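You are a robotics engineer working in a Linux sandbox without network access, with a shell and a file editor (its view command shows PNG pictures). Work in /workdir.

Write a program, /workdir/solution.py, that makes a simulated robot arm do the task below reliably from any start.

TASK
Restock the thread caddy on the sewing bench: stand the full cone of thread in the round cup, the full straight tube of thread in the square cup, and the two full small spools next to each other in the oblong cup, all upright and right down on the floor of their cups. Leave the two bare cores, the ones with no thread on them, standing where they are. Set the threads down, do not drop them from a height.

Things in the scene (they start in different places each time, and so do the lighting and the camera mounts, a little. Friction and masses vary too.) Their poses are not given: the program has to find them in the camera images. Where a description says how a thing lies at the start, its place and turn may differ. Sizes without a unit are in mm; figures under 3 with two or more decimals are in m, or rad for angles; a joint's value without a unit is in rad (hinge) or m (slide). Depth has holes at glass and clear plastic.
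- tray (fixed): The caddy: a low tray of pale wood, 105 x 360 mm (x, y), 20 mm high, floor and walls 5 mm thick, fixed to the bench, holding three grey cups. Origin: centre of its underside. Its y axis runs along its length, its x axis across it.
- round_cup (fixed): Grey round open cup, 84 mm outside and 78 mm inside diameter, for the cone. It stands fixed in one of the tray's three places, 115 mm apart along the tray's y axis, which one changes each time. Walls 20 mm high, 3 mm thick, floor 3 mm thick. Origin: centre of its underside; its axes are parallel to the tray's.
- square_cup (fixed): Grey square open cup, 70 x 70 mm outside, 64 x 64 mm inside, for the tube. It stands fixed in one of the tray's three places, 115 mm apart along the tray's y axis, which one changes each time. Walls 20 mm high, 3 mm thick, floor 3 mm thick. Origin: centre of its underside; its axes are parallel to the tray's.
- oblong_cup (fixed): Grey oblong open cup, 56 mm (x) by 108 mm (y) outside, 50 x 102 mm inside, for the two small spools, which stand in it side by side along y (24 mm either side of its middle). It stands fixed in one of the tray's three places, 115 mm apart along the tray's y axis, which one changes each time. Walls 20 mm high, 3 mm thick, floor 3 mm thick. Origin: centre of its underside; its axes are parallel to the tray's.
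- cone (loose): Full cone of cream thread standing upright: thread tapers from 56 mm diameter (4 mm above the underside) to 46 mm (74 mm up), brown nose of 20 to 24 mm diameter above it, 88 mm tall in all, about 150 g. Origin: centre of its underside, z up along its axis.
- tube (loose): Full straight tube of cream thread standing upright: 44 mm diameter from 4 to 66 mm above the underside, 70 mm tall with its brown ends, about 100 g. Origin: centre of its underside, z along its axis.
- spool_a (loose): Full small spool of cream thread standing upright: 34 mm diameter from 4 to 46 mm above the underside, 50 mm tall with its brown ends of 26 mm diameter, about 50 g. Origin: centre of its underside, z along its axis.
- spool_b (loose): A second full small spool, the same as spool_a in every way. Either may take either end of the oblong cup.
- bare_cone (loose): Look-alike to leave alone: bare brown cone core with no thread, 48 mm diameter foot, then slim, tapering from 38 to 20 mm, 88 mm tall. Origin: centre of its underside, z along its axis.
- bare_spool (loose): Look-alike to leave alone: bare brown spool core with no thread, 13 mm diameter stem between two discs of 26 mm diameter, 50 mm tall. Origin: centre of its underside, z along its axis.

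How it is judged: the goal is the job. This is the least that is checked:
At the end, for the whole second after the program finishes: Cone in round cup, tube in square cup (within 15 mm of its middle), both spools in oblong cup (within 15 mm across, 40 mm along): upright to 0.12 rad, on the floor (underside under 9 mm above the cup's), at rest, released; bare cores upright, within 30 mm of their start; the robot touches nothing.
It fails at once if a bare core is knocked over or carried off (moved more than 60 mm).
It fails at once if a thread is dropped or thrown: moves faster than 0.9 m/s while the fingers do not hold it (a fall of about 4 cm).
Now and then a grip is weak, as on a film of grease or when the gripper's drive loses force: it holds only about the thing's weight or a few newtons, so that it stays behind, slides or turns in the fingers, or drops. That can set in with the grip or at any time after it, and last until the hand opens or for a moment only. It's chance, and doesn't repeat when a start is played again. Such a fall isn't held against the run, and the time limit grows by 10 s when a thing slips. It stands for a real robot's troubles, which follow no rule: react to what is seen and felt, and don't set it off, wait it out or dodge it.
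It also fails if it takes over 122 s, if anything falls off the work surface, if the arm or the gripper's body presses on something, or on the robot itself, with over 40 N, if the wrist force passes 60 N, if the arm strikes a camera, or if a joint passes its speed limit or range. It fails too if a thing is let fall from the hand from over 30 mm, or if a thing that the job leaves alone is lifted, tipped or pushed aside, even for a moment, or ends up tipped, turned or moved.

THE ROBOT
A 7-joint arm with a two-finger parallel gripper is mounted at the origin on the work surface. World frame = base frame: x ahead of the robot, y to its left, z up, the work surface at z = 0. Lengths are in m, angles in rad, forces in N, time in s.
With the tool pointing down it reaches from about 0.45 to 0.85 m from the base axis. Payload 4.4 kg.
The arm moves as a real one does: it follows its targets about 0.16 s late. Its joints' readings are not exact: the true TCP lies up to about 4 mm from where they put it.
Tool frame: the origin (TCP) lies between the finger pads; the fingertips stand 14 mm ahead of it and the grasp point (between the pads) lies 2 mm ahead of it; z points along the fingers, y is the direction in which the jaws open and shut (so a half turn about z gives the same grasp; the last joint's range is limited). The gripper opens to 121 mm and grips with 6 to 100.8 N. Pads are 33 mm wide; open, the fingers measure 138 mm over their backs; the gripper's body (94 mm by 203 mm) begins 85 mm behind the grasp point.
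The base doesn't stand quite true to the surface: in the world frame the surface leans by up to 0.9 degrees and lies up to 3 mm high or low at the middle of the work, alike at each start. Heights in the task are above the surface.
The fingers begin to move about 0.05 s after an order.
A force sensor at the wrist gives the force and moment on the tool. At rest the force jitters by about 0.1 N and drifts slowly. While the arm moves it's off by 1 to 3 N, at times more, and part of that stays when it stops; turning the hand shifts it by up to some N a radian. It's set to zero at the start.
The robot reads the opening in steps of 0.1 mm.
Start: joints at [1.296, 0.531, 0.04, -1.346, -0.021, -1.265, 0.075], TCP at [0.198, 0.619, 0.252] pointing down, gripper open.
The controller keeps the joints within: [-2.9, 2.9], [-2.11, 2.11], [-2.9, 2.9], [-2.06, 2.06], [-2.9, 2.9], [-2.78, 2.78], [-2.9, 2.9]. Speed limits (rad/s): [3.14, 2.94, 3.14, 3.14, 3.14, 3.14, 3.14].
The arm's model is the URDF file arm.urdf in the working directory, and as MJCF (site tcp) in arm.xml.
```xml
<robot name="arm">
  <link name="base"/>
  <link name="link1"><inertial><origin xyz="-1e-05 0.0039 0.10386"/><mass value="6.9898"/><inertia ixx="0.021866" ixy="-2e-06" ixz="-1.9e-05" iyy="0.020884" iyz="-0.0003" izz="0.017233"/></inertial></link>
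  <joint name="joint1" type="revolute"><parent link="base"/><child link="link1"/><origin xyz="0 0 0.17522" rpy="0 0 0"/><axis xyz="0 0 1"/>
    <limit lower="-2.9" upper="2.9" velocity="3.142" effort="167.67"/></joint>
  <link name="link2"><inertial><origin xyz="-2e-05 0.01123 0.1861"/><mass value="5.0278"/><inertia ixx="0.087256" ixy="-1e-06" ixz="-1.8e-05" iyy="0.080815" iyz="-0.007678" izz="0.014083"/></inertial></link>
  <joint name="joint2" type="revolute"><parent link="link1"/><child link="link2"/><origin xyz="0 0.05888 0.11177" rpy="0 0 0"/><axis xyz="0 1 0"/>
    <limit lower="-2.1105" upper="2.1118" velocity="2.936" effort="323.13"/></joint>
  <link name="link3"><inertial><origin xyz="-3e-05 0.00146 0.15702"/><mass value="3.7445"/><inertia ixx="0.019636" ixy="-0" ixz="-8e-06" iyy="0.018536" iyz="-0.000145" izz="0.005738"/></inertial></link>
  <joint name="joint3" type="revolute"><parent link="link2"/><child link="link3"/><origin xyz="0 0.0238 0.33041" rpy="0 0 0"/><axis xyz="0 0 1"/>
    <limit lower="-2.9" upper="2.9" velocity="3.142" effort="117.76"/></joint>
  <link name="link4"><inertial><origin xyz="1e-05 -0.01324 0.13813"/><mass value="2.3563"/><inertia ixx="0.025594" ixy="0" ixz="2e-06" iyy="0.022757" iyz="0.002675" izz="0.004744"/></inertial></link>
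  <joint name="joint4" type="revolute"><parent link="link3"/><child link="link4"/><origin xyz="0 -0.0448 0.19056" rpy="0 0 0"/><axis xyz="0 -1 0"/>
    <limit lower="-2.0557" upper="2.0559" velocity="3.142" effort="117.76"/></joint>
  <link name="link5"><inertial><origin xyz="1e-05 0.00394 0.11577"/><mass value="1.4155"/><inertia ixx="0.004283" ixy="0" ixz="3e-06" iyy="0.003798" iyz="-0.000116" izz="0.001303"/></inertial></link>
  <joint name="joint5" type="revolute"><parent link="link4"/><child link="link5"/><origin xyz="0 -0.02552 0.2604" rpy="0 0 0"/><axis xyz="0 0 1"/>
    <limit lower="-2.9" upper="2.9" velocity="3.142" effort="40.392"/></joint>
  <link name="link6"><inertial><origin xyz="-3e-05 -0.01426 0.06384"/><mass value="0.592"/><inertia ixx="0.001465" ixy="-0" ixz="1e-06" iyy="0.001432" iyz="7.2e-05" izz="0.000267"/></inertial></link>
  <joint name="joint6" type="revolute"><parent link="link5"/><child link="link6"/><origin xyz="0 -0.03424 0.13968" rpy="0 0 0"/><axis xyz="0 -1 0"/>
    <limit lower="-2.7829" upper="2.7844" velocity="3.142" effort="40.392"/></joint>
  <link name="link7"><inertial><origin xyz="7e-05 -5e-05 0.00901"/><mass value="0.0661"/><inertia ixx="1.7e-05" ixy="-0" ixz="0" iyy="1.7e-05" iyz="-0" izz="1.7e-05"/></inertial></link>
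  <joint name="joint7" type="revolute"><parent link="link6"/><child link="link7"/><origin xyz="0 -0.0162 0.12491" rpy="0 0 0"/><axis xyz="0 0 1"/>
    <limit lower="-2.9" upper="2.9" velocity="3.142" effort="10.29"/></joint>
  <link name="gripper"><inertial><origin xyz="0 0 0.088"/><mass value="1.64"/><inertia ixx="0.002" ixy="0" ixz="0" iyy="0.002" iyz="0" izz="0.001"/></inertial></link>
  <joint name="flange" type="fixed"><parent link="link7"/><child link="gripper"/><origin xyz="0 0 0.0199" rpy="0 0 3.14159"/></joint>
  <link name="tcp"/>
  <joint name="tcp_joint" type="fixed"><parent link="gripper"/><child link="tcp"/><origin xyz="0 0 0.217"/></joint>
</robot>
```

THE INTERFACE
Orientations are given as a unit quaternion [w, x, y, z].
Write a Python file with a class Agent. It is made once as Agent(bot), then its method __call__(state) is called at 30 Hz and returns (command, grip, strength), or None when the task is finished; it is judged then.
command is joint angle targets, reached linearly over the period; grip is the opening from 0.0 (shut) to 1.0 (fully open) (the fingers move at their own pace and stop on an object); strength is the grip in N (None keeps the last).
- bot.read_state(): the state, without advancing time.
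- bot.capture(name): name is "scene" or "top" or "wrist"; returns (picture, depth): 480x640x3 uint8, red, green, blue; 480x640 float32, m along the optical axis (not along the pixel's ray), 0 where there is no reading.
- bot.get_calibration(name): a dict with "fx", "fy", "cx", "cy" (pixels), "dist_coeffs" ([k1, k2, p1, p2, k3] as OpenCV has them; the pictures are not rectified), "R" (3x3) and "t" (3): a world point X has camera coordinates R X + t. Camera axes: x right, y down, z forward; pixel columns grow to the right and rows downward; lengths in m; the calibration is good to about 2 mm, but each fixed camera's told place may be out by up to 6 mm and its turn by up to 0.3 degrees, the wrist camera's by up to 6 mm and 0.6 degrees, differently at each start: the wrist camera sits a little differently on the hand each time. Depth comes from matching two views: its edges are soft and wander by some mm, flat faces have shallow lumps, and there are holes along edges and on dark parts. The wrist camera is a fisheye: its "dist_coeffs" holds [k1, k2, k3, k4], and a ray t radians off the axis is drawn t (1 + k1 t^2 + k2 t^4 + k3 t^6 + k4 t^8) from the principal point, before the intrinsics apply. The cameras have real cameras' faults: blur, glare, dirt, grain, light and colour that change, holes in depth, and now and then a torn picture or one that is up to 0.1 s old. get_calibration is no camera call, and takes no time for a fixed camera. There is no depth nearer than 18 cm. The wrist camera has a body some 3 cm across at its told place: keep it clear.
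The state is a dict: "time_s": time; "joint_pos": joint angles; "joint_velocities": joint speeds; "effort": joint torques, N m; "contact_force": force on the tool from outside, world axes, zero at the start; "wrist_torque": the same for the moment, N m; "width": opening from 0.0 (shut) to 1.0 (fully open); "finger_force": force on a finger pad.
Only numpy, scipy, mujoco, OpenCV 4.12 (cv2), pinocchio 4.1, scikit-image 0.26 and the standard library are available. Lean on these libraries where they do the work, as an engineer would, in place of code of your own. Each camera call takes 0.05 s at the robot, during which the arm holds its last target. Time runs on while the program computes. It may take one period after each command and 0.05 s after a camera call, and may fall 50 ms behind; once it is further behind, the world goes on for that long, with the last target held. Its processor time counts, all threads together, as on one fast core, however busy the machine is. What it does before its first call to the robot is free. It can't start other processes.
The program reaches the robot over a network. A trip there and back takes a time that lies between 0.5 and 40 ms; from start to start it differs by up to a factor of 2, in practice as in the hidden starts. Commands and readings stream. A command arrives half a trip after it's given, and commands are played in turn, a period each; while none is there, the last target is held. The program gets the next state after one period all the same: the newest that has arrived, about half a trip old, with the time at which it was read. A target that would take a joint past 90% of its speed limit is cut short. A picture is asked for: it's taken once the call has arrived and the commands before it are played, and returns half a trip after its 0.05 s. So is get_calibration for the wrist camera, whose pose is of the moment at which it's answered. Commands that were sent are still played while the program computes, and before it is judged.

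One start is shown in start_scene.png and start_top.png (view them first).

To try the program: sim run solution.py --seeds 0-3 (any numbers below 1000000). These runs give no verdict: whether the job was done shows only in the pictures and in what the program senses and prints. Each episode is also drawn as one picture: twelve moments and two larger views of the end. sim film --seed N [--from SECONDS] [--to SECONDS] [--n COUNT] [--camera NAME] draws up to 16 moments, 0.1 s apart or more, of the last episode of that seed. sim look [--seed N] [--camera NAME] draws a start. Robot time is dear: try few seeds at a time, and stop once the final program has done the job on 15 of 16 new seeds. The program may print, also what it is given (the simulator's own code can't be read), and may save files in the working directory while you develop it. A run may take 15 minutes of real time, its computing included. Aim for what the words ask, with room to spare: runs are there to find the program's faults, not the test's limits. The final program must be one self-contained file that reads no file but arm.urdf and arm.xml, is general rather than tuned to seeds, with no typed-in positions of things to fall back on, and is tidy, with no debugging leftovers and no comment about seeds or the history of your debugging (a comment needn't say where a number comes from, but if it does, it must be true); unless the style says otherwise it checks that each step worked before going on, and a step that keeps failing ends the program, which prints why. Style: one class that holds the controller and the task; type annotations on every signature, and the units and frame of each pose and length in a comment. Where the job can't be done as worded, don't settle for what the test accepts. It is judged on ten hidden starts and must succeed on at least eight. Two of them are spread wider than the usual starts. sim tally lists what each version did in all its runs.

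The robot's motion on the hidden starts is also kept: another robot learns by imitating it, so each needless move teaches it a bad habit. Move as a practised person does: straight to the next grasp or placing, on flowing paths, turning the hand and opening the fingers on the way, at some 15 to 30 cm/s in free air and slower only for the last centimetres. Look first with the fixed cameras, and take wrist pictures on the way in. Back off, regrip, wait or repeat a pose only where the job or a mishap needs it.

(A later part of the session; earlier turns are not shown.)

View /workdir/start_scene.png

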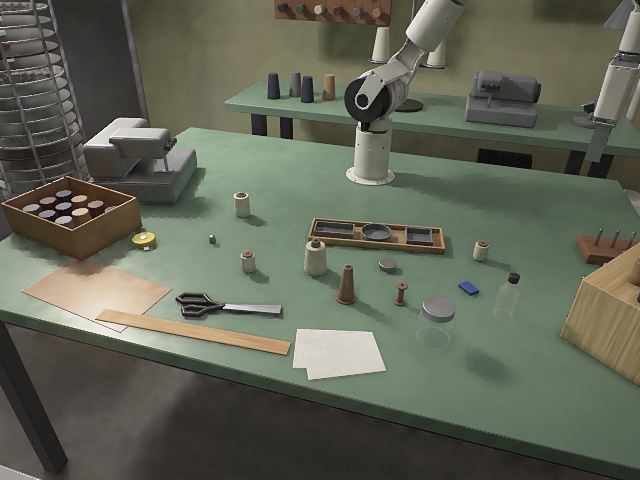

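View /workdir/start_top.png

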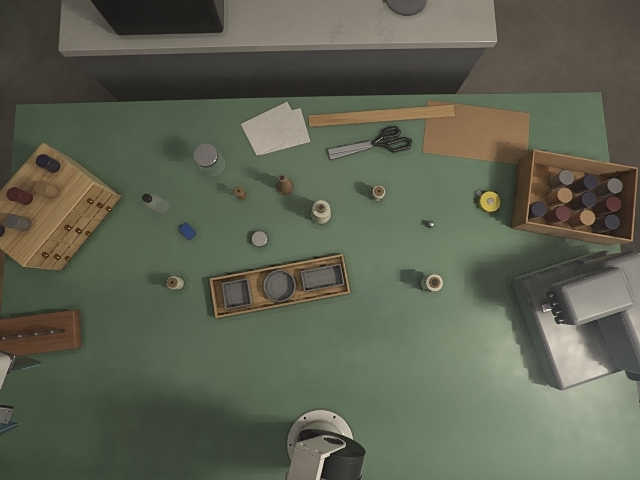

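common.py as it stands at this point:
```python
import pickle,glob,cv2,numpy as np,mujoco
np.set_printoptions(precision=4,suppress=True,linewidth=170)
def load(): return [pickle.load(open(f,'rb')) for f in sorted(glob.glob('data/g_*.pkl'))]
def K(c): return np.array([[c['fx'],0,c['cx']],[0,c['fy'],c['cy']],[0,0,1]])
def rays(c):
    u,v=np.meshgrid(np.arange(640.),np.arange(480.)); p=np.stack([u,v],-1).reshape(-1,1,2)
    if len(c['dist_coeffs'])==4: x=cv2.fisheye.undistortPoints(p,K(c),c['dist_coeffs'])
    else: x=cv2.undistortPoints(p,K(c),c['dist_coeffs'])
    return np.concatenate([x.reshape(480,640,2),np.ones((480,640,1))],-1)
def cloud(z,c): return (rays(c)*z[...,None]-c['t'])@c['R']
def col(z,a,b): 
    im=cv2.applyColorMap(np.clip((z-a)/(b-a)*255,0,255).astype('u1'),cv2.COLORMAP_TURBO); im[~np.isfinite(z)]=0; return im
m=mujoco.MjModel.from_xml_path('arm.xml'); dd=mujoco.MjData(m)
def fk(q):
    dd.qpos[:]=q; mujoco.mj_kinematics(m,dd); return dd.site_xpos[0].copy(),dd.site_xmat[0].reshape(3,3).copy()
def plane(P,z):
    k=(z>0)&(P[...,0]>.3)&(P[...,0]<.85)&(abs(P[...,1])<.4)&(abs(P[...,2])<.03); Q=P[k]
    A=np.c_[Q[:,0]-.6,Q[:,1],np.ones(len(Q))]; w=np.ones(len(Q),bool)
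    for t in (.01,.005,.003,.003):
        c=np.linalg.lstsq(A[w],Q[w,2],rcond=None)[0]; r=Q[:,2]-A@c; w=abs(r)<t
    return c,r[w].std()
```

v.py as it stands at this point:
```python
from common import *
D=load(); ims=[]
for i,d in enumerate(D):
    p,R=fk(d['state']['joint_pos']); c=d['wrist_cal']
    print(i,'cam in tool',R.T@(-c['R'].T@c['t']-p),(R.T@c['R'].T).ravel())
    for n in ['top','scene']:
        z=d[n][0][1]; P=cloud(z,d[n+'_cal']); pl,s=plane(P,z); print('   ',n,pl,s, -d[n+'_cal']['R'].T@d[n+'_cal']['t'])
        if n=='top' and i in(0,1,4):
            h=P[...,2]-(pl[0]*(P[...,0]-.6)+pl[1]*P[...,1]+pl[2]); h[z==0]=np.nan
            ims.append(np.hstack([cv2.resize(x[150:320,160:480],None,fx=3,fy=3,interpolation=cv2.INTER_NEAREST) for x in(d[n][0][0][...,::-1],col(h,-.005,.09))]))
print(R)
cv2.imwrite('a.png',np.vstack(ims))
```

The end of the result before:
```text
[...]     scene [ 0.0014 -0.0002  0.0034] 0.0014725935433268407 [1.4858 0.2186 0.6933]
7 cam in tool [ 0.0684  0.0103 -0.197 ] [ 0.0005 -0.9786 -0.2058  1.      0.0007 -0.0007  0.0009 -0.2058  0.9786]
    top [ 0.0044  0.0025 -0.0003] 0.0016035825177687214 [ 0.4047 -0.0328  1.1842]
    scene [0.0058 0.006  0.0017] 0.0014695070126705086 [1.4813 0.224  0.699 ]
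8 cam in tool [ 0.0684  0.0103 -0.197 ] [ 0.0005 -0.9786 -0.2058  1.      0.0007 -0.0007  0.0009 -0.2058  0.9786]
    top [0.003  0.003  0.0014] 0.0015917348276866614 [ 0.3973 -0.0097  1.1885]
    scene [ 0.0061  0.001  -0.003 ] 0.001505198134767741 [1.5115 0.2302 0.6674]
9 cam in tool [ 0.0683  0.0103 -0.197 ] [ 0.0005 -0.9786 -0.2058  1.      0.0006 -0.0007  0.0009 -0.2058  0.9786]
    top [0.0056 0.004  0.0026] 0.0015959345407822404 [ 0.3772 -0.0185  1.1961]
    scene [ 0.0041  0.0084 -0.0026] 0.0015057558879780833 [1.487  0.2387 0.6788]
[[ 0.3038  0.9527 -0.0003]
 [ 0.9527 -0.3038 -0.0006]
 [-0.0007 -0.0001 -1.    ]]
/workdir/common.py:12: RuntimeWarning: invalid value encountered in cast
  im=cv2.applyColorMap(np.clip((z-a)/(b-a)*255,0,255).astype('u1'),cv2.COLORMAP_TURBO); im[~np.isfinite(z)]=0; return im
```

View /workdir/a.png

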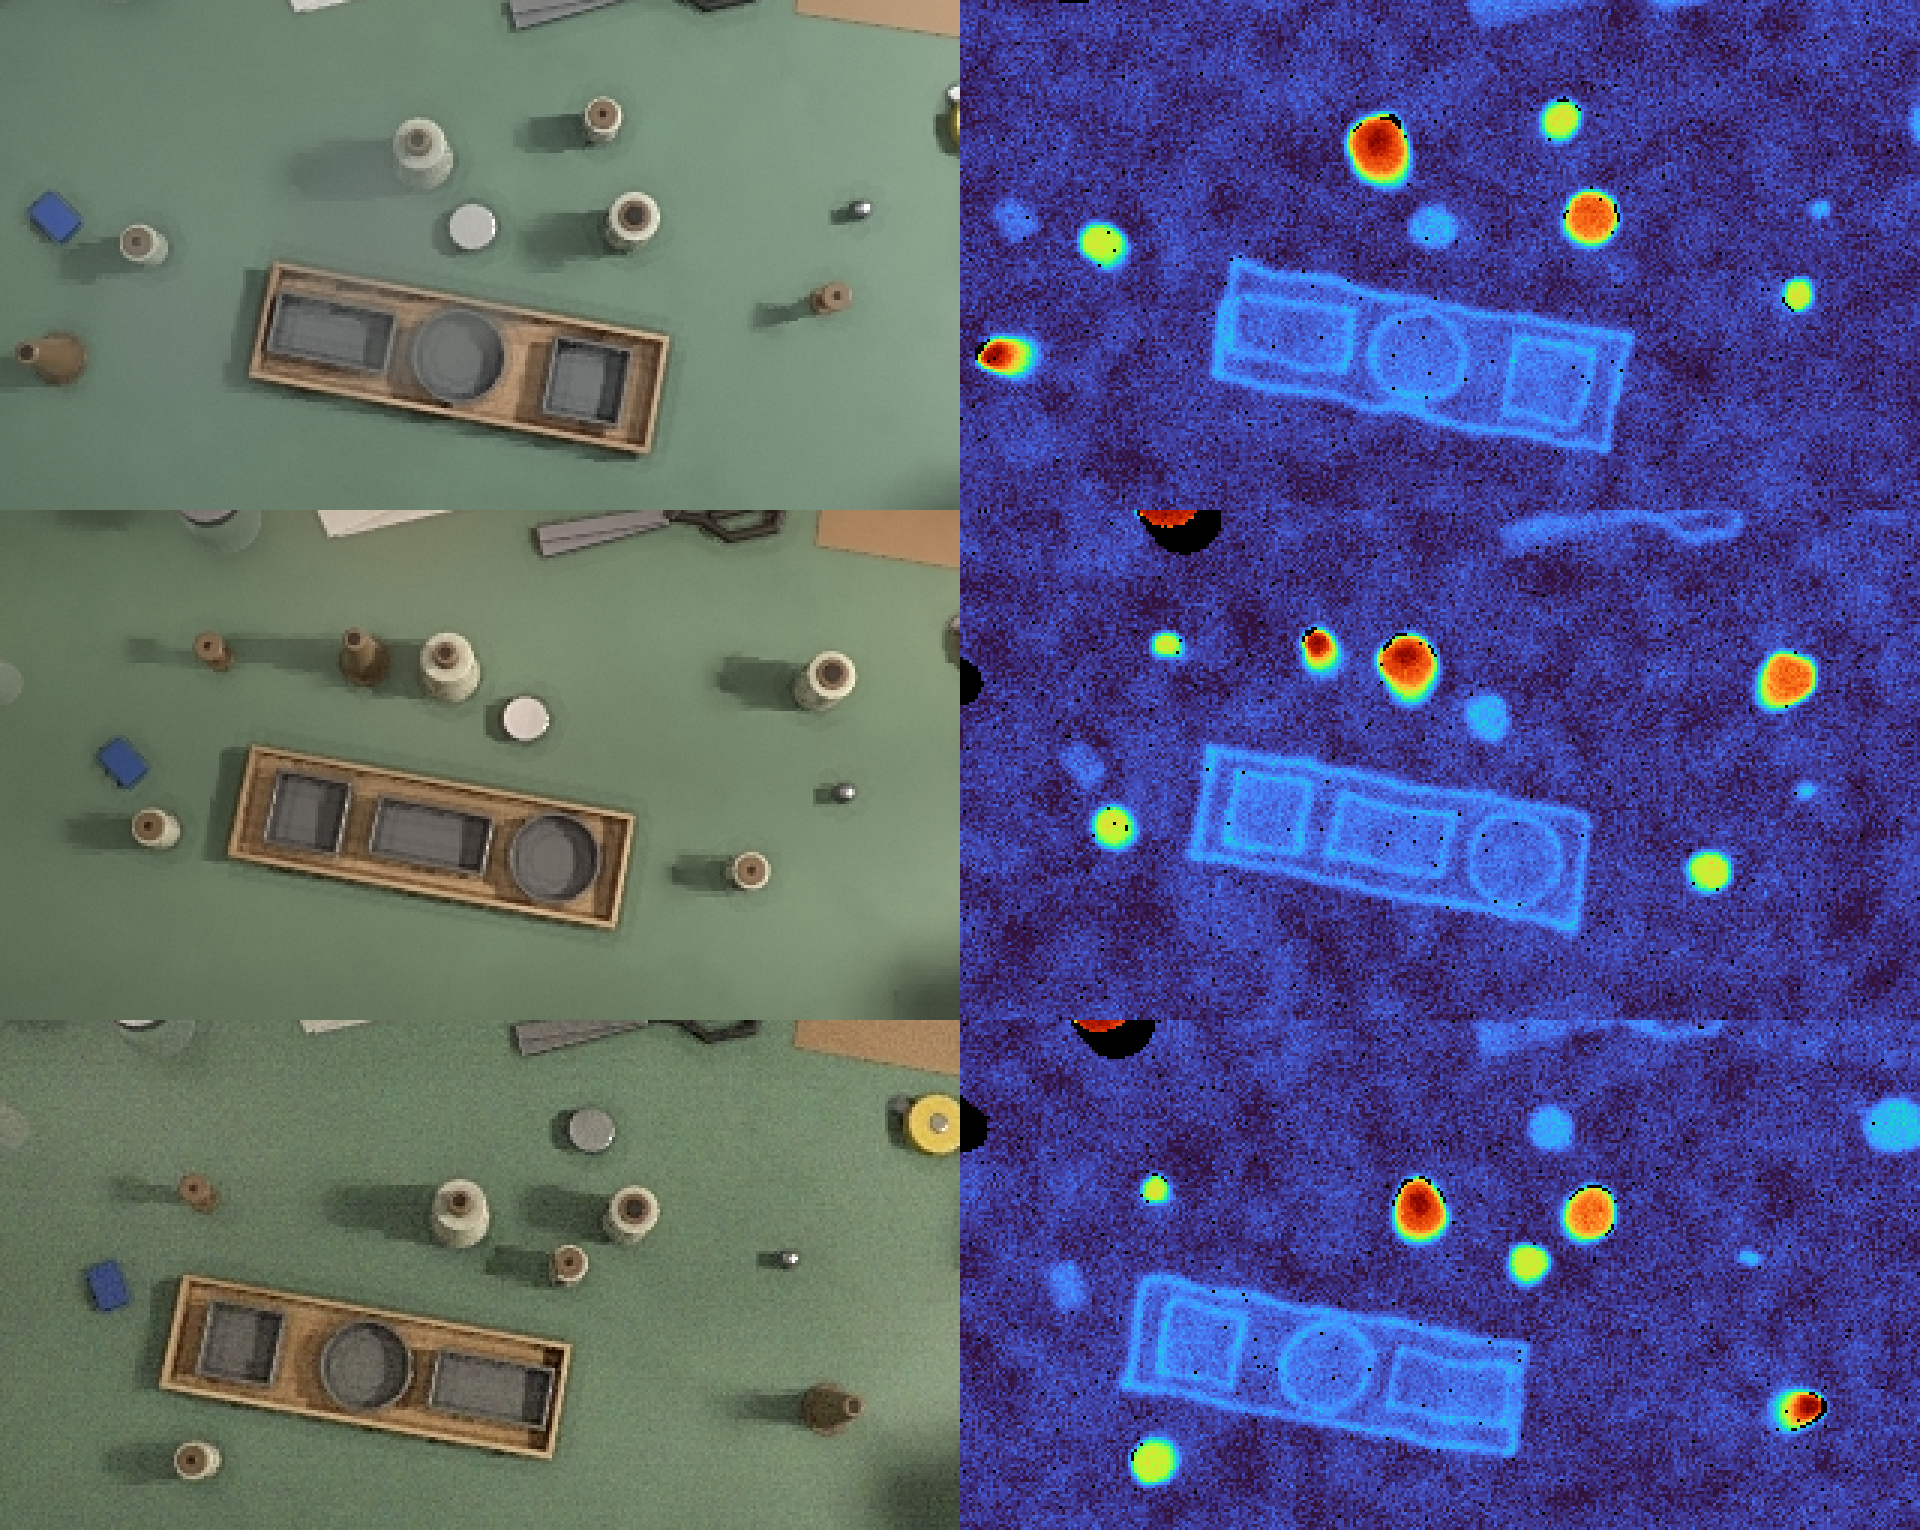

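```bash
cd /workdir; cat > v.py <<'E'
from common import *
D=load(); ims=[]
for i,d in enumerate(D):
    im,z=d['wrist'][0]; z=z.copy(); z[z==0]=np.nan
    ims.append(np.hstack([cv2.resize(x,None,fx=2,fy=2,interpolation=cv2.INTER_NEAREST) for x in(im[245:340,80:560,::-1],col(z[245:340,80:560],.18,.24))]))
cv2.imwrite('a.png',np.vstack(ims))
cv2.imwrite('b.png',np.hstack([cv2.resize(D[i]['scene'][0][0][0:200,520:640,::-1],None,fx=4,fy=4,interpolation=cv2.INTER_CUBIC) for i in (1,2,3)]))
E
python v.py 2>/dev/null; sim look --seed 1 --camera foo
```

View /workdir/a.png

View /workdir/b.png

```text
refused: cameras: scene, top, wrist
```

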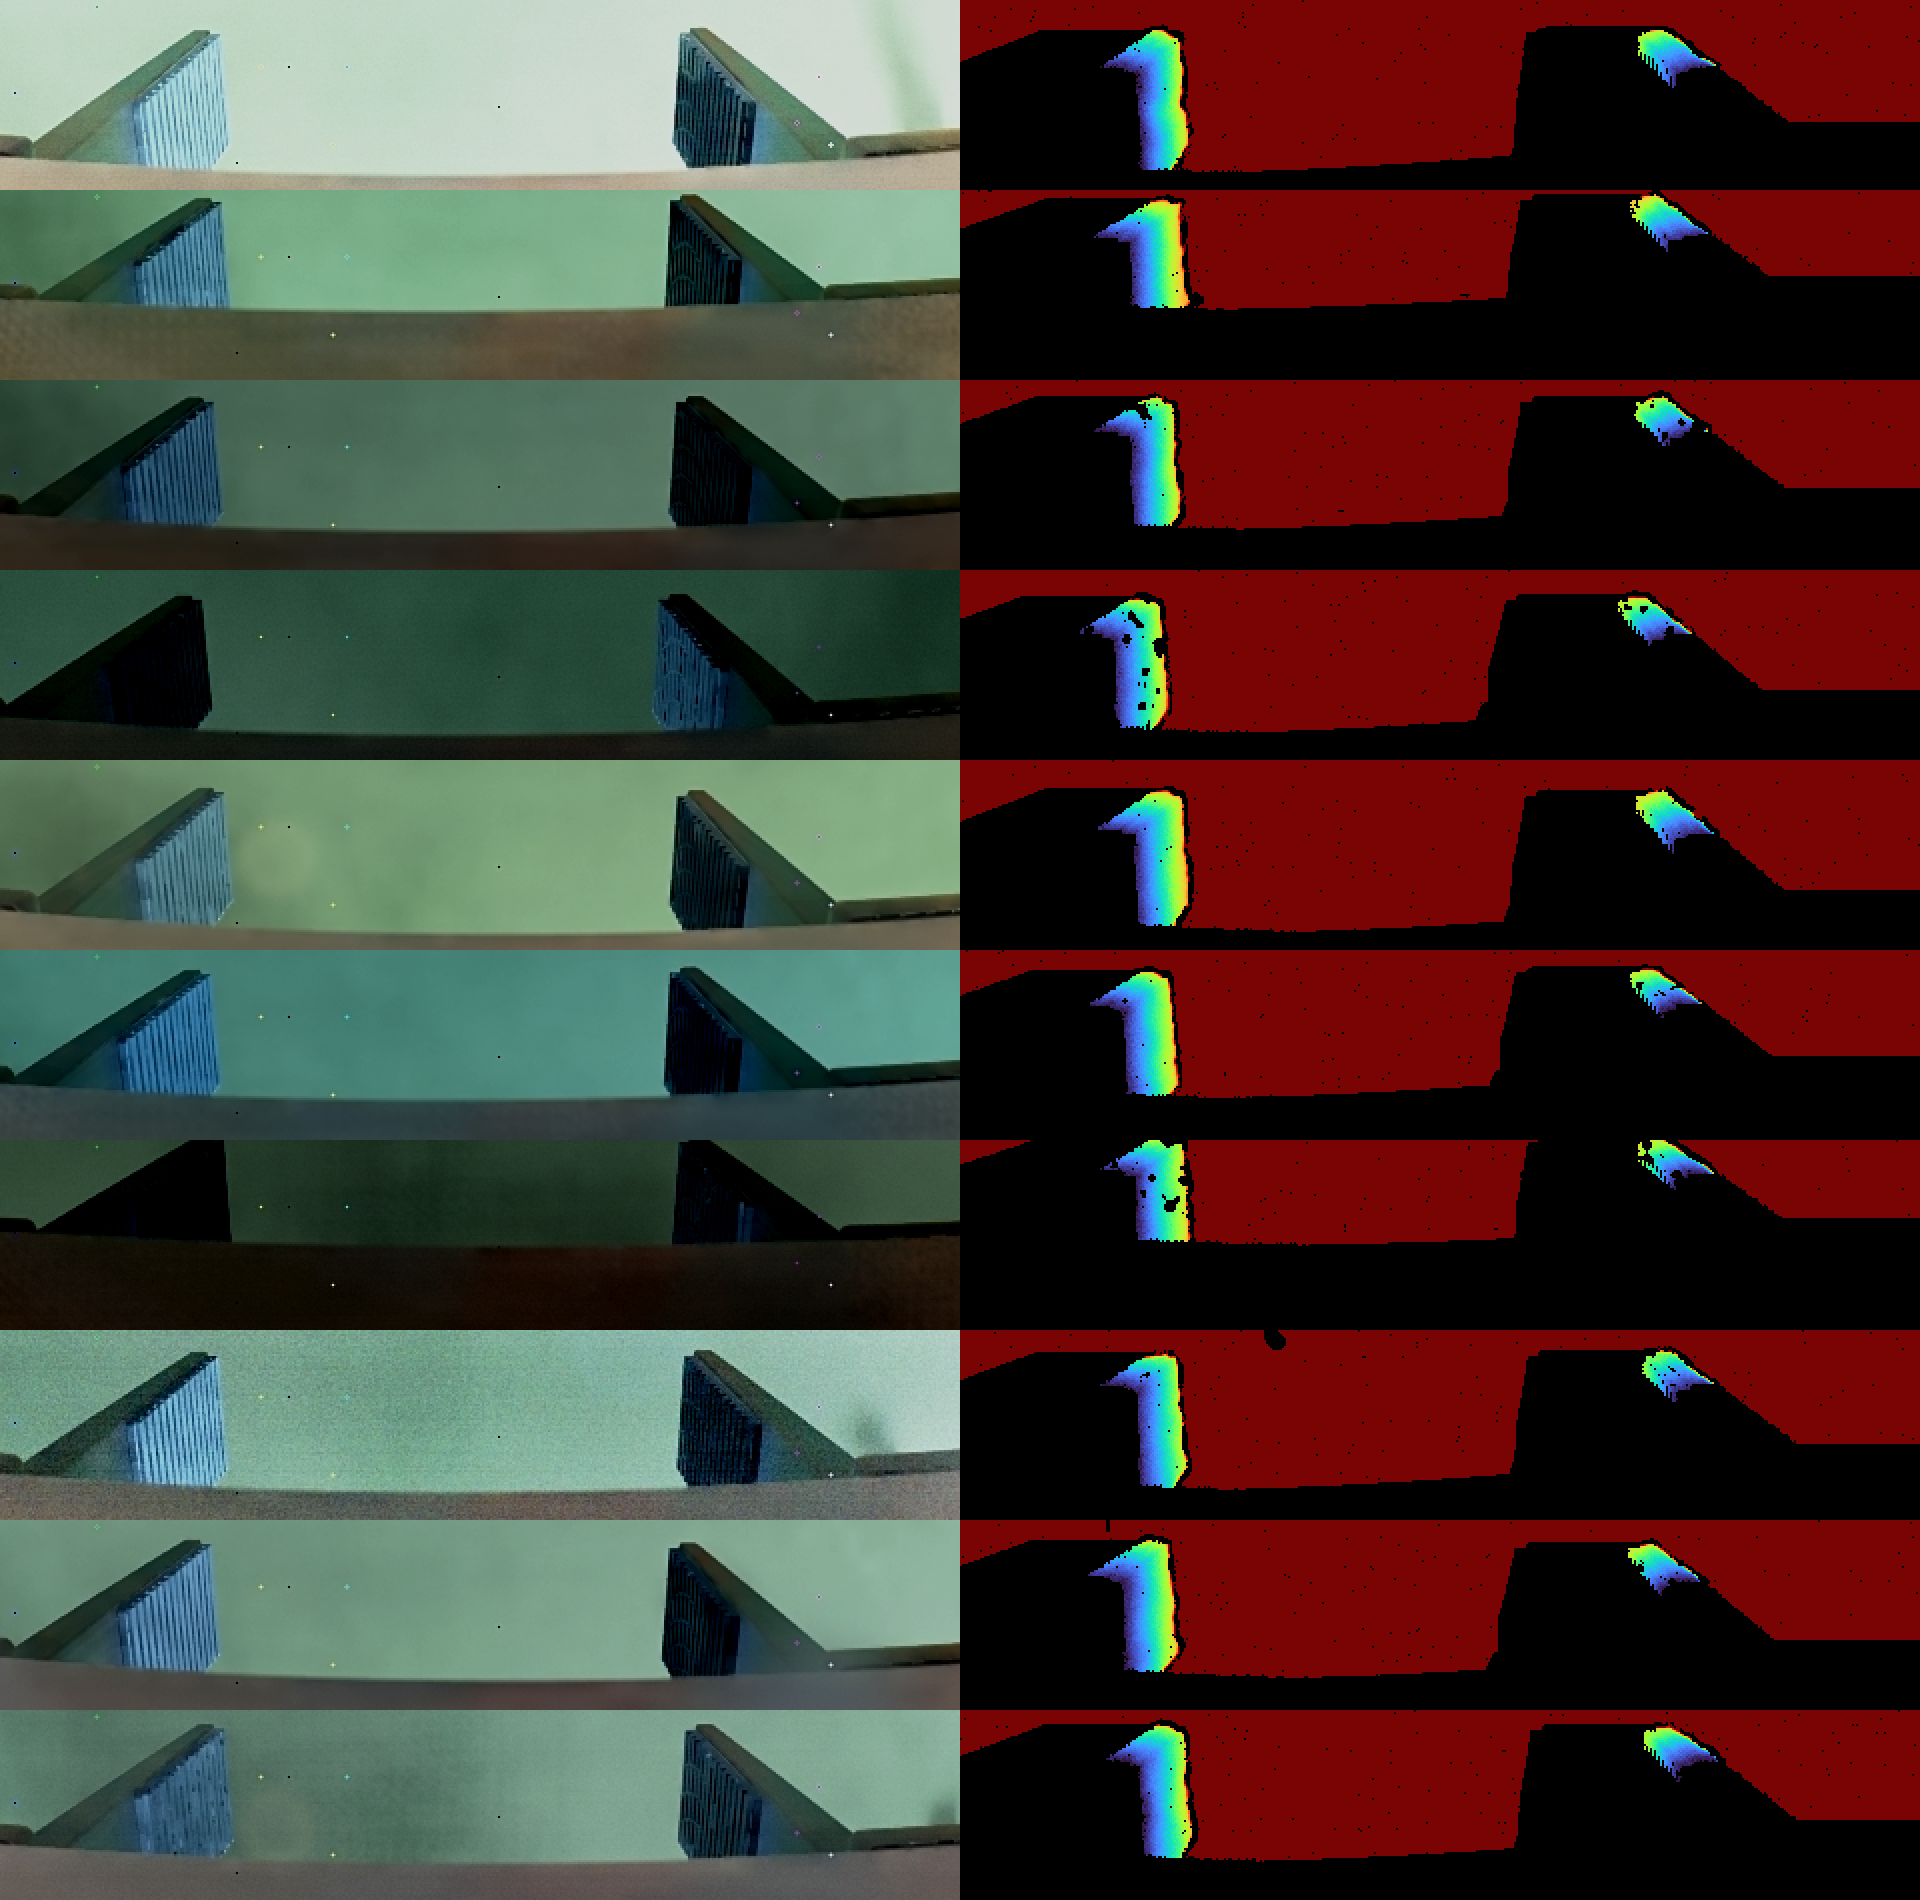

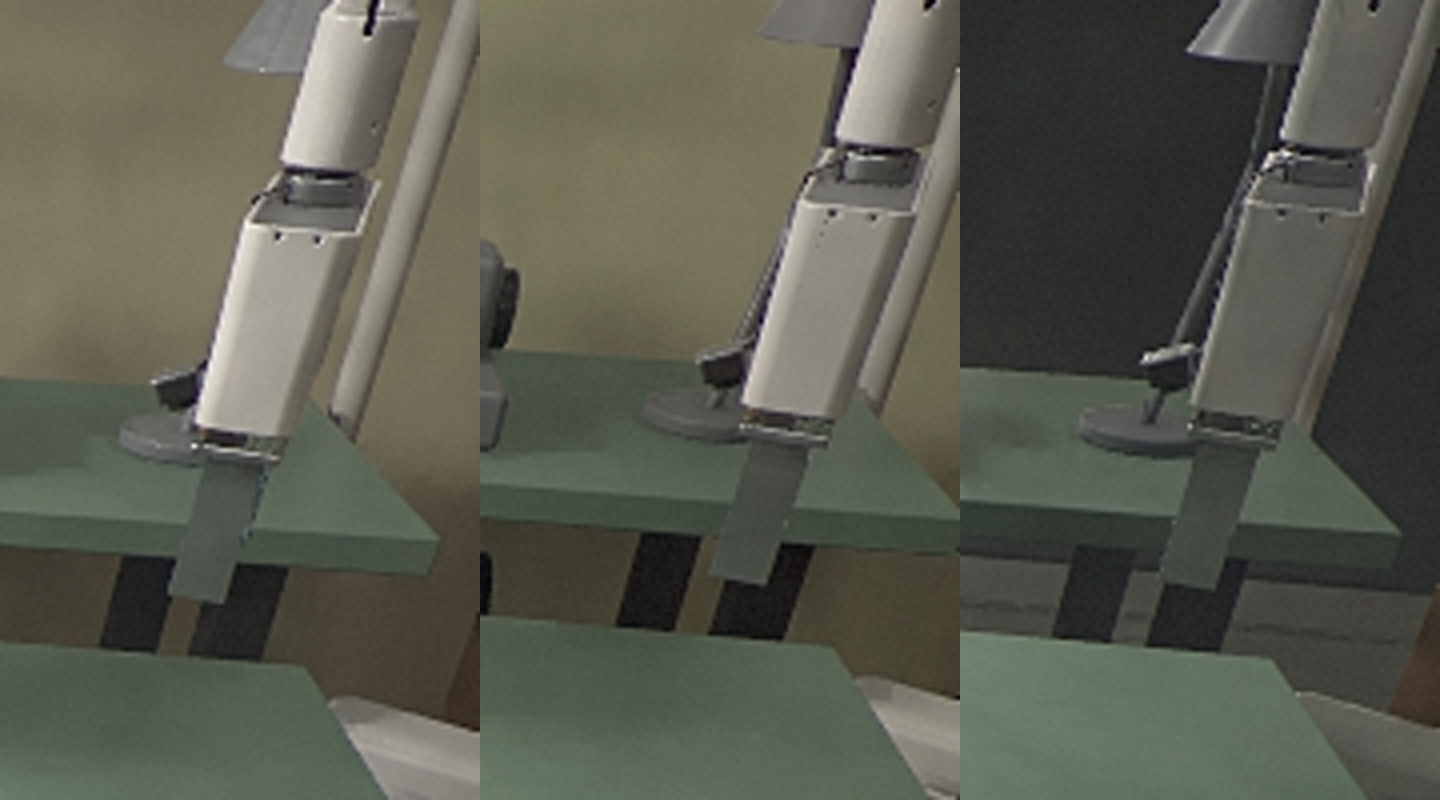

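```bash
cd /workdir; cat > v.py <<'E'
from common import *
from scipy import ndimage as ndi
D=load()
for i,d in enumerate(D):
    zs=np.stack([x[1] for x in d['top']]); z=np.sort(zs,0); z=np.where(z[0]>0,z[1],np.where(z[1]>0,(z[1]+z[2])/2,z[2]))
    im=np.median(np.stack([x[0] for x in d['top']]),0)
    P=cloud(z,d['top_cal']); pl,s=plane(P,z); h=P[...,2]-(pl[0]*(P[...,0]-.6)+pl[1]*P[...,1]+pl[2]); h[z==0]=0
    k=(h>.026)&(P[...,0]>.25)&(P[...,0]<1)&(abs(P[...,1])<.6)
    L,n=ndi.label(k); print('seed',i)
    for j in range(1,n+1):
        b=L==j
        if b.sum()<10 or b.sum()>900: continue
        top=np.percentile(h[b],95); u=b&(h>.7*top); a=(z[u]**2).sum()/432**2; c=im[u]; rb=(c[:,2]/c[:,0])
        print('   xy',P[u][:,:2].mean(0),'r %.3f top %.0f dia %.1f'%(np.hypot(*P[u][:,:2].mean(0)),top*1e3,2e3*np.sqrt(a/np.pi)),'b/r',np.percentile(rb,[10,50,90]).round(2),'g/r',np.percentile(c[:,1]/c[:,0],[10,50,90]).round(2),'G',np.percentile(c[:,1],[10,50,90]))
    k=(h>.007)&(h<.026)&(P[...,0]>.25)&(P[...,0]<.85)&(abs(P[...,1])<.4); L,n=ndi.label(ndi.binary_closing(k,iterations=1)); j=np.argmax(np.bincount(L.ravel())[1:])+1
    print('   tray',cv2.minAreaRect((P[(L==j)&k][:,:2]*1000).astype('f4')))
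E
python v.py
```

```text
seed 0
   xy [0.8218 0.3252] r 0.884 top 87 dia 62.8 b/r [0.99 1.   1.02] g/r [1.01 1.01 1.09] G [ 90. 133. 142.]
   xy [ 0.6642 -0.1231] r 0.676 top 51 dia 29.4 b/r [0.68 0.71 0.89] g/r [0.84 0.87 1.  ] G [ 93.5 113.  169. ]
   xy [0.6461 0.4564] r 0.791 top 112 dia 23.3 b/r [1.   1.01 1.03] g/r [1.07 1.09 1.14] G [70. 78. 89.]
   xy [0.6336 0.037 ] r 0.635 top 85 dia 46.5 b/r [0.85 0.92 0.97] g/r [0.97 1.01 1.05] G [106.  145.  187.7]
   xy [ 0.573  -0.1457] r 0.591 top 72 dia 42.5 b/r [0.73 0.87 0.92] g/r [0.87 0.97 1.02] G [ 61. 138. 208.]
   xy [0.5557 0.2826] r 0.623 top 51 dia 32.2 b/r [0.79 0.82 0.92] g/r [0.92 0.95 1.03] G [ 99.4 112.  174.6]
   xy [ 0.5063 -0.3275] r 0.603 top 51 dia 22.9 b/r [0.68 0.72 0.78] g/r [0.84 0.87 0.95] G [103.3 129.  131. ]
   xy [0.457  0.3601] r 0.582 top 86 dia 25.0 b/r [0.62 0.67 0.74] g/r [0.83 0.86 0.9 ] G [ 54.   94.  108.4]
   xy [0.2735 0.5794] r 0.641 top 366 dia 40.1 b/r [0.88 0.97 1.08] g/r [0.97 1.01 1.23] G [ 62.  69. 177.]
   tray ((457.4949951171875, 5.4828643798828125), (372.580322265625, 116.23190307617188), 79.16482543945312)
seed 1
   xy [0.789  0.2577] r 0.830 top 87 dia 62.3 b/r [0.88 0.9  0.91] g/r [0.93 0.93 0.99] G [ 89.5 113.  119.5]
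   xy [0.6484 0.1181] r 0.659 top 87 dia 23.9 b/r [0.52 0.59 0.7 ] g/r [0.78 0.83 0.89] G [ 52.2  81.  119.8]
   xy [0.6563 0.2609] r 0.706 top 51 dia 21.3 b/r [0.53 0.63 0.67] g/r [0.77 0.82 0.9 ] G [ 71.8 100.  103. ]
   xy [0.6348 0.0379] r 0.636 top 84 dia 42.6 b/r [0.61 0.79 0.82] g/r [0.81 0.94 0.95] G [ 78.9 149.5 198. ]
   xy [0.6269 0.467 ] r 0.782 top 110 dia 23.0 b/r [0.76 0.8  0.84] g/r [0.93 1.   1.08] G [40. 43. 65.]
   xy [ 0.6258 -0.3018] r 0.695 top 70 dia 43.4 b/r [0.61 0.76 0.84] g/r [0.81 0.94 0.98] G [ 65.6 117.  207. ]
   xy [0.4867 0.3028] r 0.573 top 51 dia 30.9 b/r [0.56 0.61 0.81] g/r [0.79 0.83 0.95] G [ 80.2  91.  173.4]
   xy [ 0.4545 -0.2334] r 0.511 top 51 dia 30.7 b/r [0.6  0.64 0.82] g/r [0.8  0.84 0.95] G [ 97.  115.  186.4]
   xy [0.2733 0.5739] r 0.636 top 419 dia 58.4 b/r [0.8  0.85 0.86] g/r [0.92 0.94 0.95] G [ 62. 166. 171.]
   tray ((484.8997802734375, 55.632415771484375), (372.1418151855469, 116.3125228881836), 79.91111755371094)
seed 2
   xy [0.7484 0.2779] r 0.798 top 87 dia 62.5 b/r [0.96 0.97 0.99] g/r [0.96 0.97 1.04] G [105.6 125.  130. ]
   xy [0.6821 0.1207] r 0.693 top 70 dia 39.3 b/r [0.7  0.82 0.89] g/r [0.85 0.93 0.99] G [ 68.8 122.5 190. ]
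   xy [0.6878 0.2142] r 0.720 top 52 dia 21.0 b/r [0.62 0.69 0.73] g/r [0.81 0.85 0.89] G [ 74.6 105.  108. ]
   xy [ 0.6756 -0.0973] r 0.683 top 88 dia 24.9 b/r [0.6  0.68 0.78] g/r [0.82 0.87 0.93] G [ 54.9  72.  118.1]
   xy [0.6162 0.4568] r 0.767 top 111 dia 22.2 b/r [0.93 0.96 1.  ] g/r [0.98 1.05 1.13] G [40.  46.  73.3]
   xy [ 0.5724 -0.3111] r 0.652 top 86 dia 44.5 b/r [0.68 0.86 0.91] g/r [0.85 0.98 1.01] G [ 70.7 137.  225.3]
   xy [0.525  0.3427] r 0.627 top 51 dia 28.4 b/r [0.65 0.69 0.87] g/r [0.83 0.87 0.99] G [ 78.7  92.5 151. ]
   xy [ 0.3537 -0.3652] r 0.508 top 51 dia 31.8 b/r [0.7  0.73 0.89] g/r [0.84 0.88 1.02] G [ 94.8 125.  174.4]
   tray ((565.5834350585938, -3.8298797607421875), (114.7103271484375, 372.359130859375), 2.036608934402466)
seed 3
   xy [0.7597 0.279 ] r 0.809 top 87 dia 62.0 b/r [1.01 1.02 1.03] g/r [1.03 1.03 1.09] G [126.6 158.  162. ]
   xy [0.6702 0.4812] r 0.825 top 111 dia 23.7 b/r [0.99 1.   1.02] g/r [1.01 1.09 1.17] G [54. 67. 84.]
   xy [0.6655 0.1027] r 0.673 top 87 dia 26.0 b/r [0.65 0.72 0.81] g/r [0.84 0.88 0.96] G [ 66.  128.5 135. ]
   xy [0.6711 0.0296] r 0.672 top 52 dia 32.3 b/r [0.72 0.77 0.92] g/r [0.86 0.91 1.  ] G [115. 129. 227.]
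   xy [0.565  0.2633] r 0.623 top 51 dia 29.0 b/r [0.68 0.71 0.88] g/r [0.85 0.88 0.98] G [103.1 123.  206.3]
   xy [ 0.5063 -0.2058] r 0.547 top 71 dia 42.0 b/r [0.74 0.88 0.92] g/r [0.88 0.96 1.  ] G [ 77. 186. 241.]
   xy [ 0.4488 -0.3874] r 0.593 top 52 dia 22.4 b/r [0.65 0.71 0.76] g/r [0.82 0.86 0.95] G [ 92. 135. 138.]
   xy [0.3926 0.249 ] r 0.465 top 87 dia 45.4 b/r [0.75 0.89 0.92] g/r [0.89 0.99 1.02] G [103.4 172.  213. ]
   xy [0.2676 0.5755] r 0.635 top 402 dia 50.0 b/r [0.93 0.96 1.01] g/r [1.   1.01 1.03] G [106. 171. 221.]
   tray ((577.5120849609375, -3.7662811279296875), (116.79967498779297, 368.6634216308594), 9.74042797088623)
seed 4
   xy [0.7836 0.2933] r 0.837 top 86 dia 62.5 b/r [0.87 0.89 0.91] g/r [0.95 0.97 1.01] G [ 88. 166. 179.]
   xy [0.6783 0.4322] r 0.804 top 108 dia 22.2 b/r [0.77 0.85 0.9 ] g/r [0.95 1.   1.08] G [38.4 58.  74. ]
   xy [0.6173 0.2437] r 0.664 top 51 dia 20.3 b/r [0.52 0.61 0.65] g/r [0.76 0.81 0.85] G [ 68.4 100.  104. ]
   xy [0.5981 0.0059] r 0.598 top 87 dia 41.1 b/r [0.59 0.77 0.82] g/r [0.83 0.93 0.97] G [ 73.  145.  188.8]
   xy [ 0.5988 -0.146 ] r 0.616 top 70 dia 40.6 b/r [0.58 0.75 0.83] g/r [0.81 0.92 0.97] G [ 53.  113.  187.8]
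   xy [0.5678 0.5983] r 0.825 top 129 dia 9.7 b/r [0.18 0.43 0.53] g/r [0.68 0.76 0.81] G [ 56.8  97.5 116.5]
   xy [ 0.5551 -0.0927] r 0.563 top 50 dia 31.2 b/r [0.57 0.62 0.82] g/r [0.79 0.84 0.95] G [ 66.  101.5 183.5]
   xy [ 0.4275 -0.3311] r 0.541 top 87 dia 25.5 b/r [0.53 0.61 0.72] g/r [0.8  0.85 0.91] G [ 54.  63. 111.]
   xy [0.3751 0.2344] r 0.442 top 50 dia 33.4 b/r [0.53 0.63 0.82] g/r [0.79 0.85 0.96] G [ 79.   92.  173.2]
   xy [0.2753 0.5717] r 0.635 top 388 dia 46.2 b/r [0.78 0.86 0.89] g/r [0.94 0.96 1.02] G [ 58.  154.  163.7]
   tray ((464.7669372558594, 88.55335998535156), (369.9222106933594, 115.4574203491211), 80.71414947509766)
seed 5
   xy [0.7784 0.2905] r 0.831 top 87 dia 62.7 b/r [0.86 0.87 0.89] g/r [0.95 0.96 1.01] G [ 94.2 146.  151. ]
   xy [0.6984 0.0202] r 0.699 top 52 dia 29.1 b/r [0.56 0.62 0.8 ] g/r [0.79 0.81 0.94] G [ 86.1 106.  177.9]
   xy [ 0.6777 -0.2335] r 0.717 top 86 dia 23.5 b/r [0.51 0.57 0.7 ] g/r [0.76 0.84 0.88] G [ 55.3  64.5 121.7]
   xy [0.6174 0.4147] r 0.744 top 109 dia 22.7 b/r [0.76 0.83 0.85] g/r [0.93 0.98 1.02] G [44.1 53.  81.5]
   xy [0.6173 0.1946] r 0.647 top 51 dia 23.4 b/r [0.55 0.63 0.67] g/r [0.77 0.82 0.89] G [ 76.2 109.  111. ]
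   xy [ 0.5987 -0.1331] r 0.613 top 71 dia 40.4 b/r [0.61 0.74 0.83] g/r [0.8  0.9  0.95] G [ 58.  130.5 212. ]
   xy [0.5306 0.2945] r 0.607 top 86 dia 43.6 b/r [0.59 0.78 0.81] g/r [0.81 0.93 0.96] G [ 87.  150.  186.7]
   xy [ 0.484  -0.3379] r 0.590 top 50 dia 30.0 b/r [0.59 0.65 0.81] g/r [0.81 0.83 0.95] G [ 85.3 127.  187.2]
   xy [0.2706 0.5699] r 0.631 top 401 dia 53.2 b/r [0.83 0.85 0.89] g/r [0.94 0.95 1.  ] G [ 72. 169. 181.]
   tray ((487.3082275390625, 12.9940185546875), (368.5005187988281, 111.67670440673828), 83.7007827758789)
seed 6
   xy [0.8107 0.2735] r 0.856 top 86 dia 62.5 b/r [1.08 1.09 1.13] g/r [0.99 0.99 1.09] G [110.8 143.  152. ]
   xy [ 0.6755 -0.0958] r 0.682 top 49 dia 21.4 b/r [0.69 0.77 0.81] g/r [0.83 0.87 0.91] G [ 89.8 141.  145. ]
   xy [0.6445 0.1198] r 0.656 top 51 dia 28.4 b/r [0.75 0.78 0.94] g/r [0.86 0.89 0.99] G [114.3 128.  229.2]
   xy [ 0.563  -0.2626] r 0.621 top 72 dia 42.1 b/r [0.82 0.94 0.99] g/r [0.89 0.98 1.02] G [ 75. 204. 251.]
   xy [0.5576 0.3074] r 0.637 top 86 dia 43.5 b/r [0.84 0.96 1.  ] g/r [0.92 1.01 1.03] G [115.2 196.  225. ]
   xy [0.5532 0.4439] r 0.709 top 50 dia 29.4 b/r [0.73 0.77 0.96] g/r [0.86 0.9  1.01] G [106.6 117.  221.4]
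   xy [ 0.4389 -0.3629] r 0.569 top 89 dia 25.3 b/r [0.75 0.82 0.89] g/r [0.89 0.93 0.99] G [ 79.5 100.5 160.5]
   xy [0.2726 0.5731] r 0.635 top 389 dia 50.0 b/r [1.   1.02 1.11] g/r [1.   1.01 1.09] G [ 82. 202. 229.]
   tray ((521.161865234375, 24.372573852539062), (370.76776123046875, 114.5456314086914), 84.83226776123047)
seed 7
   xy [0.7848 0.2551] r 0.825 top 87 dia 62.5 b/r [0.85 0.87 0.89] g/r [0.86 0.88 0.93] G [ 99.7 138.  145.9]
   xy [ 0.6949 -0.0273] r 0.695 top 71 dia 42.1 b/r [0.61 0.75 0.83] g/r [0.76 0.86 0.92] G [ 60. 132. 203.]
   xy [0.6614 0.4159] r 0.781 top 111 dia 21.6 b/r [0.77 0.82 0.89] g/r [0.86 0.91 1.01] G [32.5 47.5 70.5]
   xy [ 0.5975 -0.1909] r 0.627 top 88 dia 24.9 b/r [0.51 0.6  0.71] g/r [0.73 0.8  0.87] G [ 54.   67.5 116. ]
   xy [0.5594 0.0116] r 0.560 top 88 dia 42.6 b/r [0.61 0.78 0.82] g/r [0.77 0.89 0.92] G [ 72.3 144.  201.9]
   xy [0.5649 0.2347] r 0.612 top 53 dia 29.9 b/r [0.58 0.64 0.79] g/r [0.75 0.78 0.9 ] G [ 80.  100.  166.6]
   xy [0.4467 0.3794] r 0.586 top 52 dia 22.0 b/r [0.52 0.6  0.65] g/r [0.7  0.77 0.83] G [ 60.6  93.  100.6]
   xy [ 0.4202 -0.313 ] r 0.524 top 53 dia 31.6 b/r [0.56 0.62 0.79] g/r [0.74 0.78 0.89] G [ 82.6 103.  153.7]
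   xy [0.2687 0.5742] r 0.634 top 383 dia 45.3 b/r [0.77 0.85 0.9 ] g/r [0.84 0.9  0.99] G [ 59. 145. 174.]
   tray ((420.4739685058594, 50.46730041503906), (369.1178283691406, 113.89420318603516), 87.12945556640625)
seed 8
   xy [0.8078 0.2716] r 0.852 top 87 dia 62.3 b/r [0.96 0.96 0.97] g/r [0.96 0.97 1.01] G [ 89. 119. 129.]
   xy [0.6537 0.4682] r 0.804 top 109 dia 22.5 b/r [0.82 0.87 0.89] g/r [0.94 0.99 1.07] G [29.1 41.  46. ]
   xy [0.6627 0.0392] r 0.664 top 87 dia 24.7 b/r [0.54 0.62 0.72] g/r [0.78 0.82 0.88] G [39.  57.5 90.4]
   xy [ 0.5895 -0.0017] r 0.589 top 52 dia 29.4 b/r [0.6  0.64 0.83] g/r [0.79 0.82 0.95] G [ 69.8  82.  135.2]
   xy [0.5634 0.5989] r 0.822 top 126 dia 9.6 b/r [0.26 0.45 0.55] g/r [0.67 0.75 0.8 ] G [46.3 69.5 89.7]
   xy [0.5531 0.1704] r 0.579 top 51 dia 30.5 b/r [0.61 0.66 0.83] g/r [0.8  0.82 0.94] G [ 67.6  81.  128. ]
   xy [ 0.5426 -0.2159] r 0.584 top 87 dia 43.5 b/r [0.63 0.82 0.86] g/r [0.8  0.94 0.97] G [ 54. 118. 175.]
   xy [ 0.4775 -0.3387] r 0.585 top 50 dia 25.5 b/r [0.57 0.66 0.7 ] g/r [0.76 0.82 0.89] G [ 72.4 106.  110.8]
   xy [0.3399 0.3699] r 0.502 top 71 dia 43.9 b/r [0.62 0.8  0.86] g/r [0.8  0.92 0.97] G [ 35.  121.  148.8]
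   xy [0.2686 0.5726] r 0.632 top 373 dia 40.8 b/r [0.8  0.9  0.94] g/r [0.9  0.96 1.06] G [ 49.  57. 142.]
   tray ((427.3148193359375, 26.99945068359375), (114.4285888671875, 371.6099853515625), 5.891989707946777)
seed 9
   xy [0.7717 0.2748] r 0.819 top 87 dia 62.5 b/r [0.92 0.94 0.95] g/r [0.98 0.99 1.02] G [157. 232. 241.]
   xy [ 0.6798 -0.2283] r 0.717 top 49 dia 30.9 b/r [0.61 0.66 0.89] g/r [0.8  0.85 1.  ] G [138. 172. 255.]
   xy [ 0.6609 -0.0811] r 0.666 top 87 dia 23.7 b/r [0.58 0.66 0.77] g/r [0.8  0.84 0.93] G [ 80.  145.  194.2]
   xy [0.6573 0.4563] r 0.800 top 110 dia 24.0 b/r [0.81 0.9  0.98] g/r [0.95 1.02 1.09] G [ 61.7  86.  122.2]
   xy [ 0.6529 -0.0097] r 0.653 top 51 dia 30.4 b/r [0.61 0.67 0.89] g/r [0.81 0.85 1.  ] G [143.4 168.5 255. ]
   xy [0.5862 0.2908] r 0.654 top 73 dia 42.9 b/r [0.67 0.86 0.92] g/r [0.83 0.96 1.  ] G [ 92.  231.5 255. ]
   xy [0.4403 0.3492] r 0.562 top 51 dia 22.8 b/r [0.57 0.64 0.67] g/r [0.76 0.82 0.85] G [107.1 155.  168. ]
   xy [ 0.3959 -0.2889] r 0.490 top 87 dia 45.6 b/r [0.7  0.87 0.96] g/r [0.86 1.   1.  ] G [131.5 229.  255. ]
   xy [0.2779 0.5746] r 0.638 top 405 dia 56.9 b/r [0.85 0.94 0.95] g/r [0.96 0.98 0.99] G [121. 243. 248.]
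   tray ((510.2026062011719, -4.1574554443359375), (113.06173706054688, 367.8439636230469), 6.152819633483887)
```

```bash
cd /workdir; cat > v.py <<'E'
from common import *
from scipy.optimize import least_squares, minimize
from scipy.spatial.transform import Rotation as Ro
lim=np.array([2.9,2.11,2.9,2.06,2.9,2.78,2.9])-.03
Rd=np.array([[0,1,0],[1,0,0],[0,0,-1.]])
for z in (.035,.06,.12,.2):
  for j3 in (-1.2,-.9,-.6,-.3,0,.3,.6,.9,1.2):
    def con(q):
        p,R=fk(q); return np.r_[p[1],p[2]-z,Ro.from_matrix(R@Rd.T).as_rotvec(),q[2]-j3]
    r=minimize(lambda q:fk(q)[0][0],[-j3,.3,j3,-1.9,0,-.9,-1.2],constraints={'type':'eq','fun':con},bounds=list(zip(-lim,lim)),method='SLSQP')
    print(z,j3,'%.3f'%r.fun,r.x,r.success)
E
python v.py
```

```text
0.035 -1.2 0.387 [ 0.7494  1.066  -1.2    -2.03    1.226  -1.0487 -2.6617] True
0.035 -0.9 0.400 [ 0.6609  0.8252 -0.9    -2.03    0.9567 -0.7812 -2.4063] True
0.035 -0.6 0.423 [ 0.5022  0.6709 -0.6    -2.03    0.6368 -0.6315 -2.0986] True
0.035 -0.3 0.453 [ 0.301   0.5827 -0.3    -2.03    0.3056 -0.571  -1.782 ] True
0.035 0 0.486 [ 0.0785  0.5411  0.     -2.03   -0.     -0.5705 -1.4923] True
0.035 0.3 0.517 [-0.149   0.5361  0.3    -2.03   -0.2658 -0.6121 -1.2406] True
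0.035 0.6 0.544 [-0.3693  0.5664  0.6    -2.03   -0.4959 -0.6903 -1.0214] True
0.035 0.9 0.567 [-0.5722  0.6395  0.9    -2.03   -0.7001 -0.8118 -0.8266] True
0.035 1.2 0.585 [-0.7443  0.7721  1.2    -2.03   -0.8867 -0.9954 -0.653 ] True
0.06 -1.2 0.381 [ 0.7712  0.9896 -1.2    -2.03    1.1402 -1.03   -2.5965] True
0.06 -0.9 0.396 [ 0.6802  0.7562 -0.9    -2.03    0.8596 -0.7887 -2.3182] True
0.06 -0.6 0.420 [ 0.5146  0.6101 -0.6    -2.03    0.5521 -0.6646 -2.0187] True
0.06 -0.3 0.449 [ 0.3063  0.5277 -0.3    -2.03    0.2592 -0.6195 -1.7383] True
0.06 0 0.480 [ 0.0795  0.4892  0.     -2.03   -0.     -0.6224 -1.4913] True
0.06 0.3 0.509 [-0.1499  0.4845  0.3    -2.03   -0.227  -0.6582 -1.2727] True
0.06 0.6 0.536 [-0.3714  0.5126  0.6    -2.03   -0.4313 -0.7241 -1.0726] True
0.06 0.9 0.559 [-0.576   0.5806  0.9    -2.03   -0.6228 -0.8281 -0.8832] True
0.06 1.2 0.577 [-0.7509  0.7056  1.2    -2.03   -0.8075 -0.9908 -0.7029] True
0.12 -1.2 0.363 [ 0.847   0.7945 -1.2    -2.03    0.9133 -0.9976 -2.4003] True
0.12 -0.9 0.381 [ 0.7411  0.5819 -0.9    -2.03    0.6245 -0.8277 -2.0944] True
0.12 -0.6 0.405 [ 0.5514  0.4582 -0.6    -2.03    0.371  -0.7601 -1.8445] True
0.12 -0.3 0.431 [ 0.3231  0.3915 -0.3    -2.03    0.1675 -0.7429 -1.6501] True
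0.12 0 0.458 [ 0.0832  0.361   0.     -2.03   -0.     -0.7506 -1.4876] True
0.12 0.3 0.486 [-0.1547  0.3573  0.3    -2.03   -0.1484 -0.7745 -1.337 ] True
0.12 0.6 0.511 [-0.3827  0.3795  0.6    -2.03   -0.2915 -0.8151 -1.1845] True
0.12 0.9 0.534 [-0.5941  0.4341  0.9    -2.03   -0.4414 -0.8808 -1.0206] True
0.12 1.2 0.553 [-0.7777  0.5383  1.2    -2.03   -0.6075 -0.9919 -0.8394] True
0.2 -1.2 0.327 [ 1.039   0.4811 -1.2    -2.03    0.5395 -0.9965 -2.0038] True
0.2 -0.9 0.347 [ 0.8765  0.3147 -0.9    -2.03    0.3061 -0.9349 -1.7552] True
0.2 -0.6 0.368 [ 0.6306  0.2341 -0.6    -2.03    0.1649 -0.9238 -1.6273] True
0.2 -0.3 0.391 [ 0.3611  0.1949 -0.3    -2.03    0.0716 -0.9265 -1.5474] True
0.2 0 0.415 [ 0.0918  0.1777  0.     -2.03   -0.     -0.9339 -1.479 ] True
0.2 0.3 0.441 [-0.1683  0.1757  0.3    -2.03   -0.0638 -0.9445 -1.406 ] True
0.2 0.6 0.465 [-0.4153  0.1881  0.6    -2.03   -0.1292 -0.9597 -1.3199] True
0.2 0.9 0.487 [-0.6455  0.2196  0.9    -2.03   -0.2064 -0.9837 -1.2127] True
0.2 1.2 0.506 [-0.8511  0.285   1.2    -2.03   -0.311  -1.0278 -1.0714] True
```

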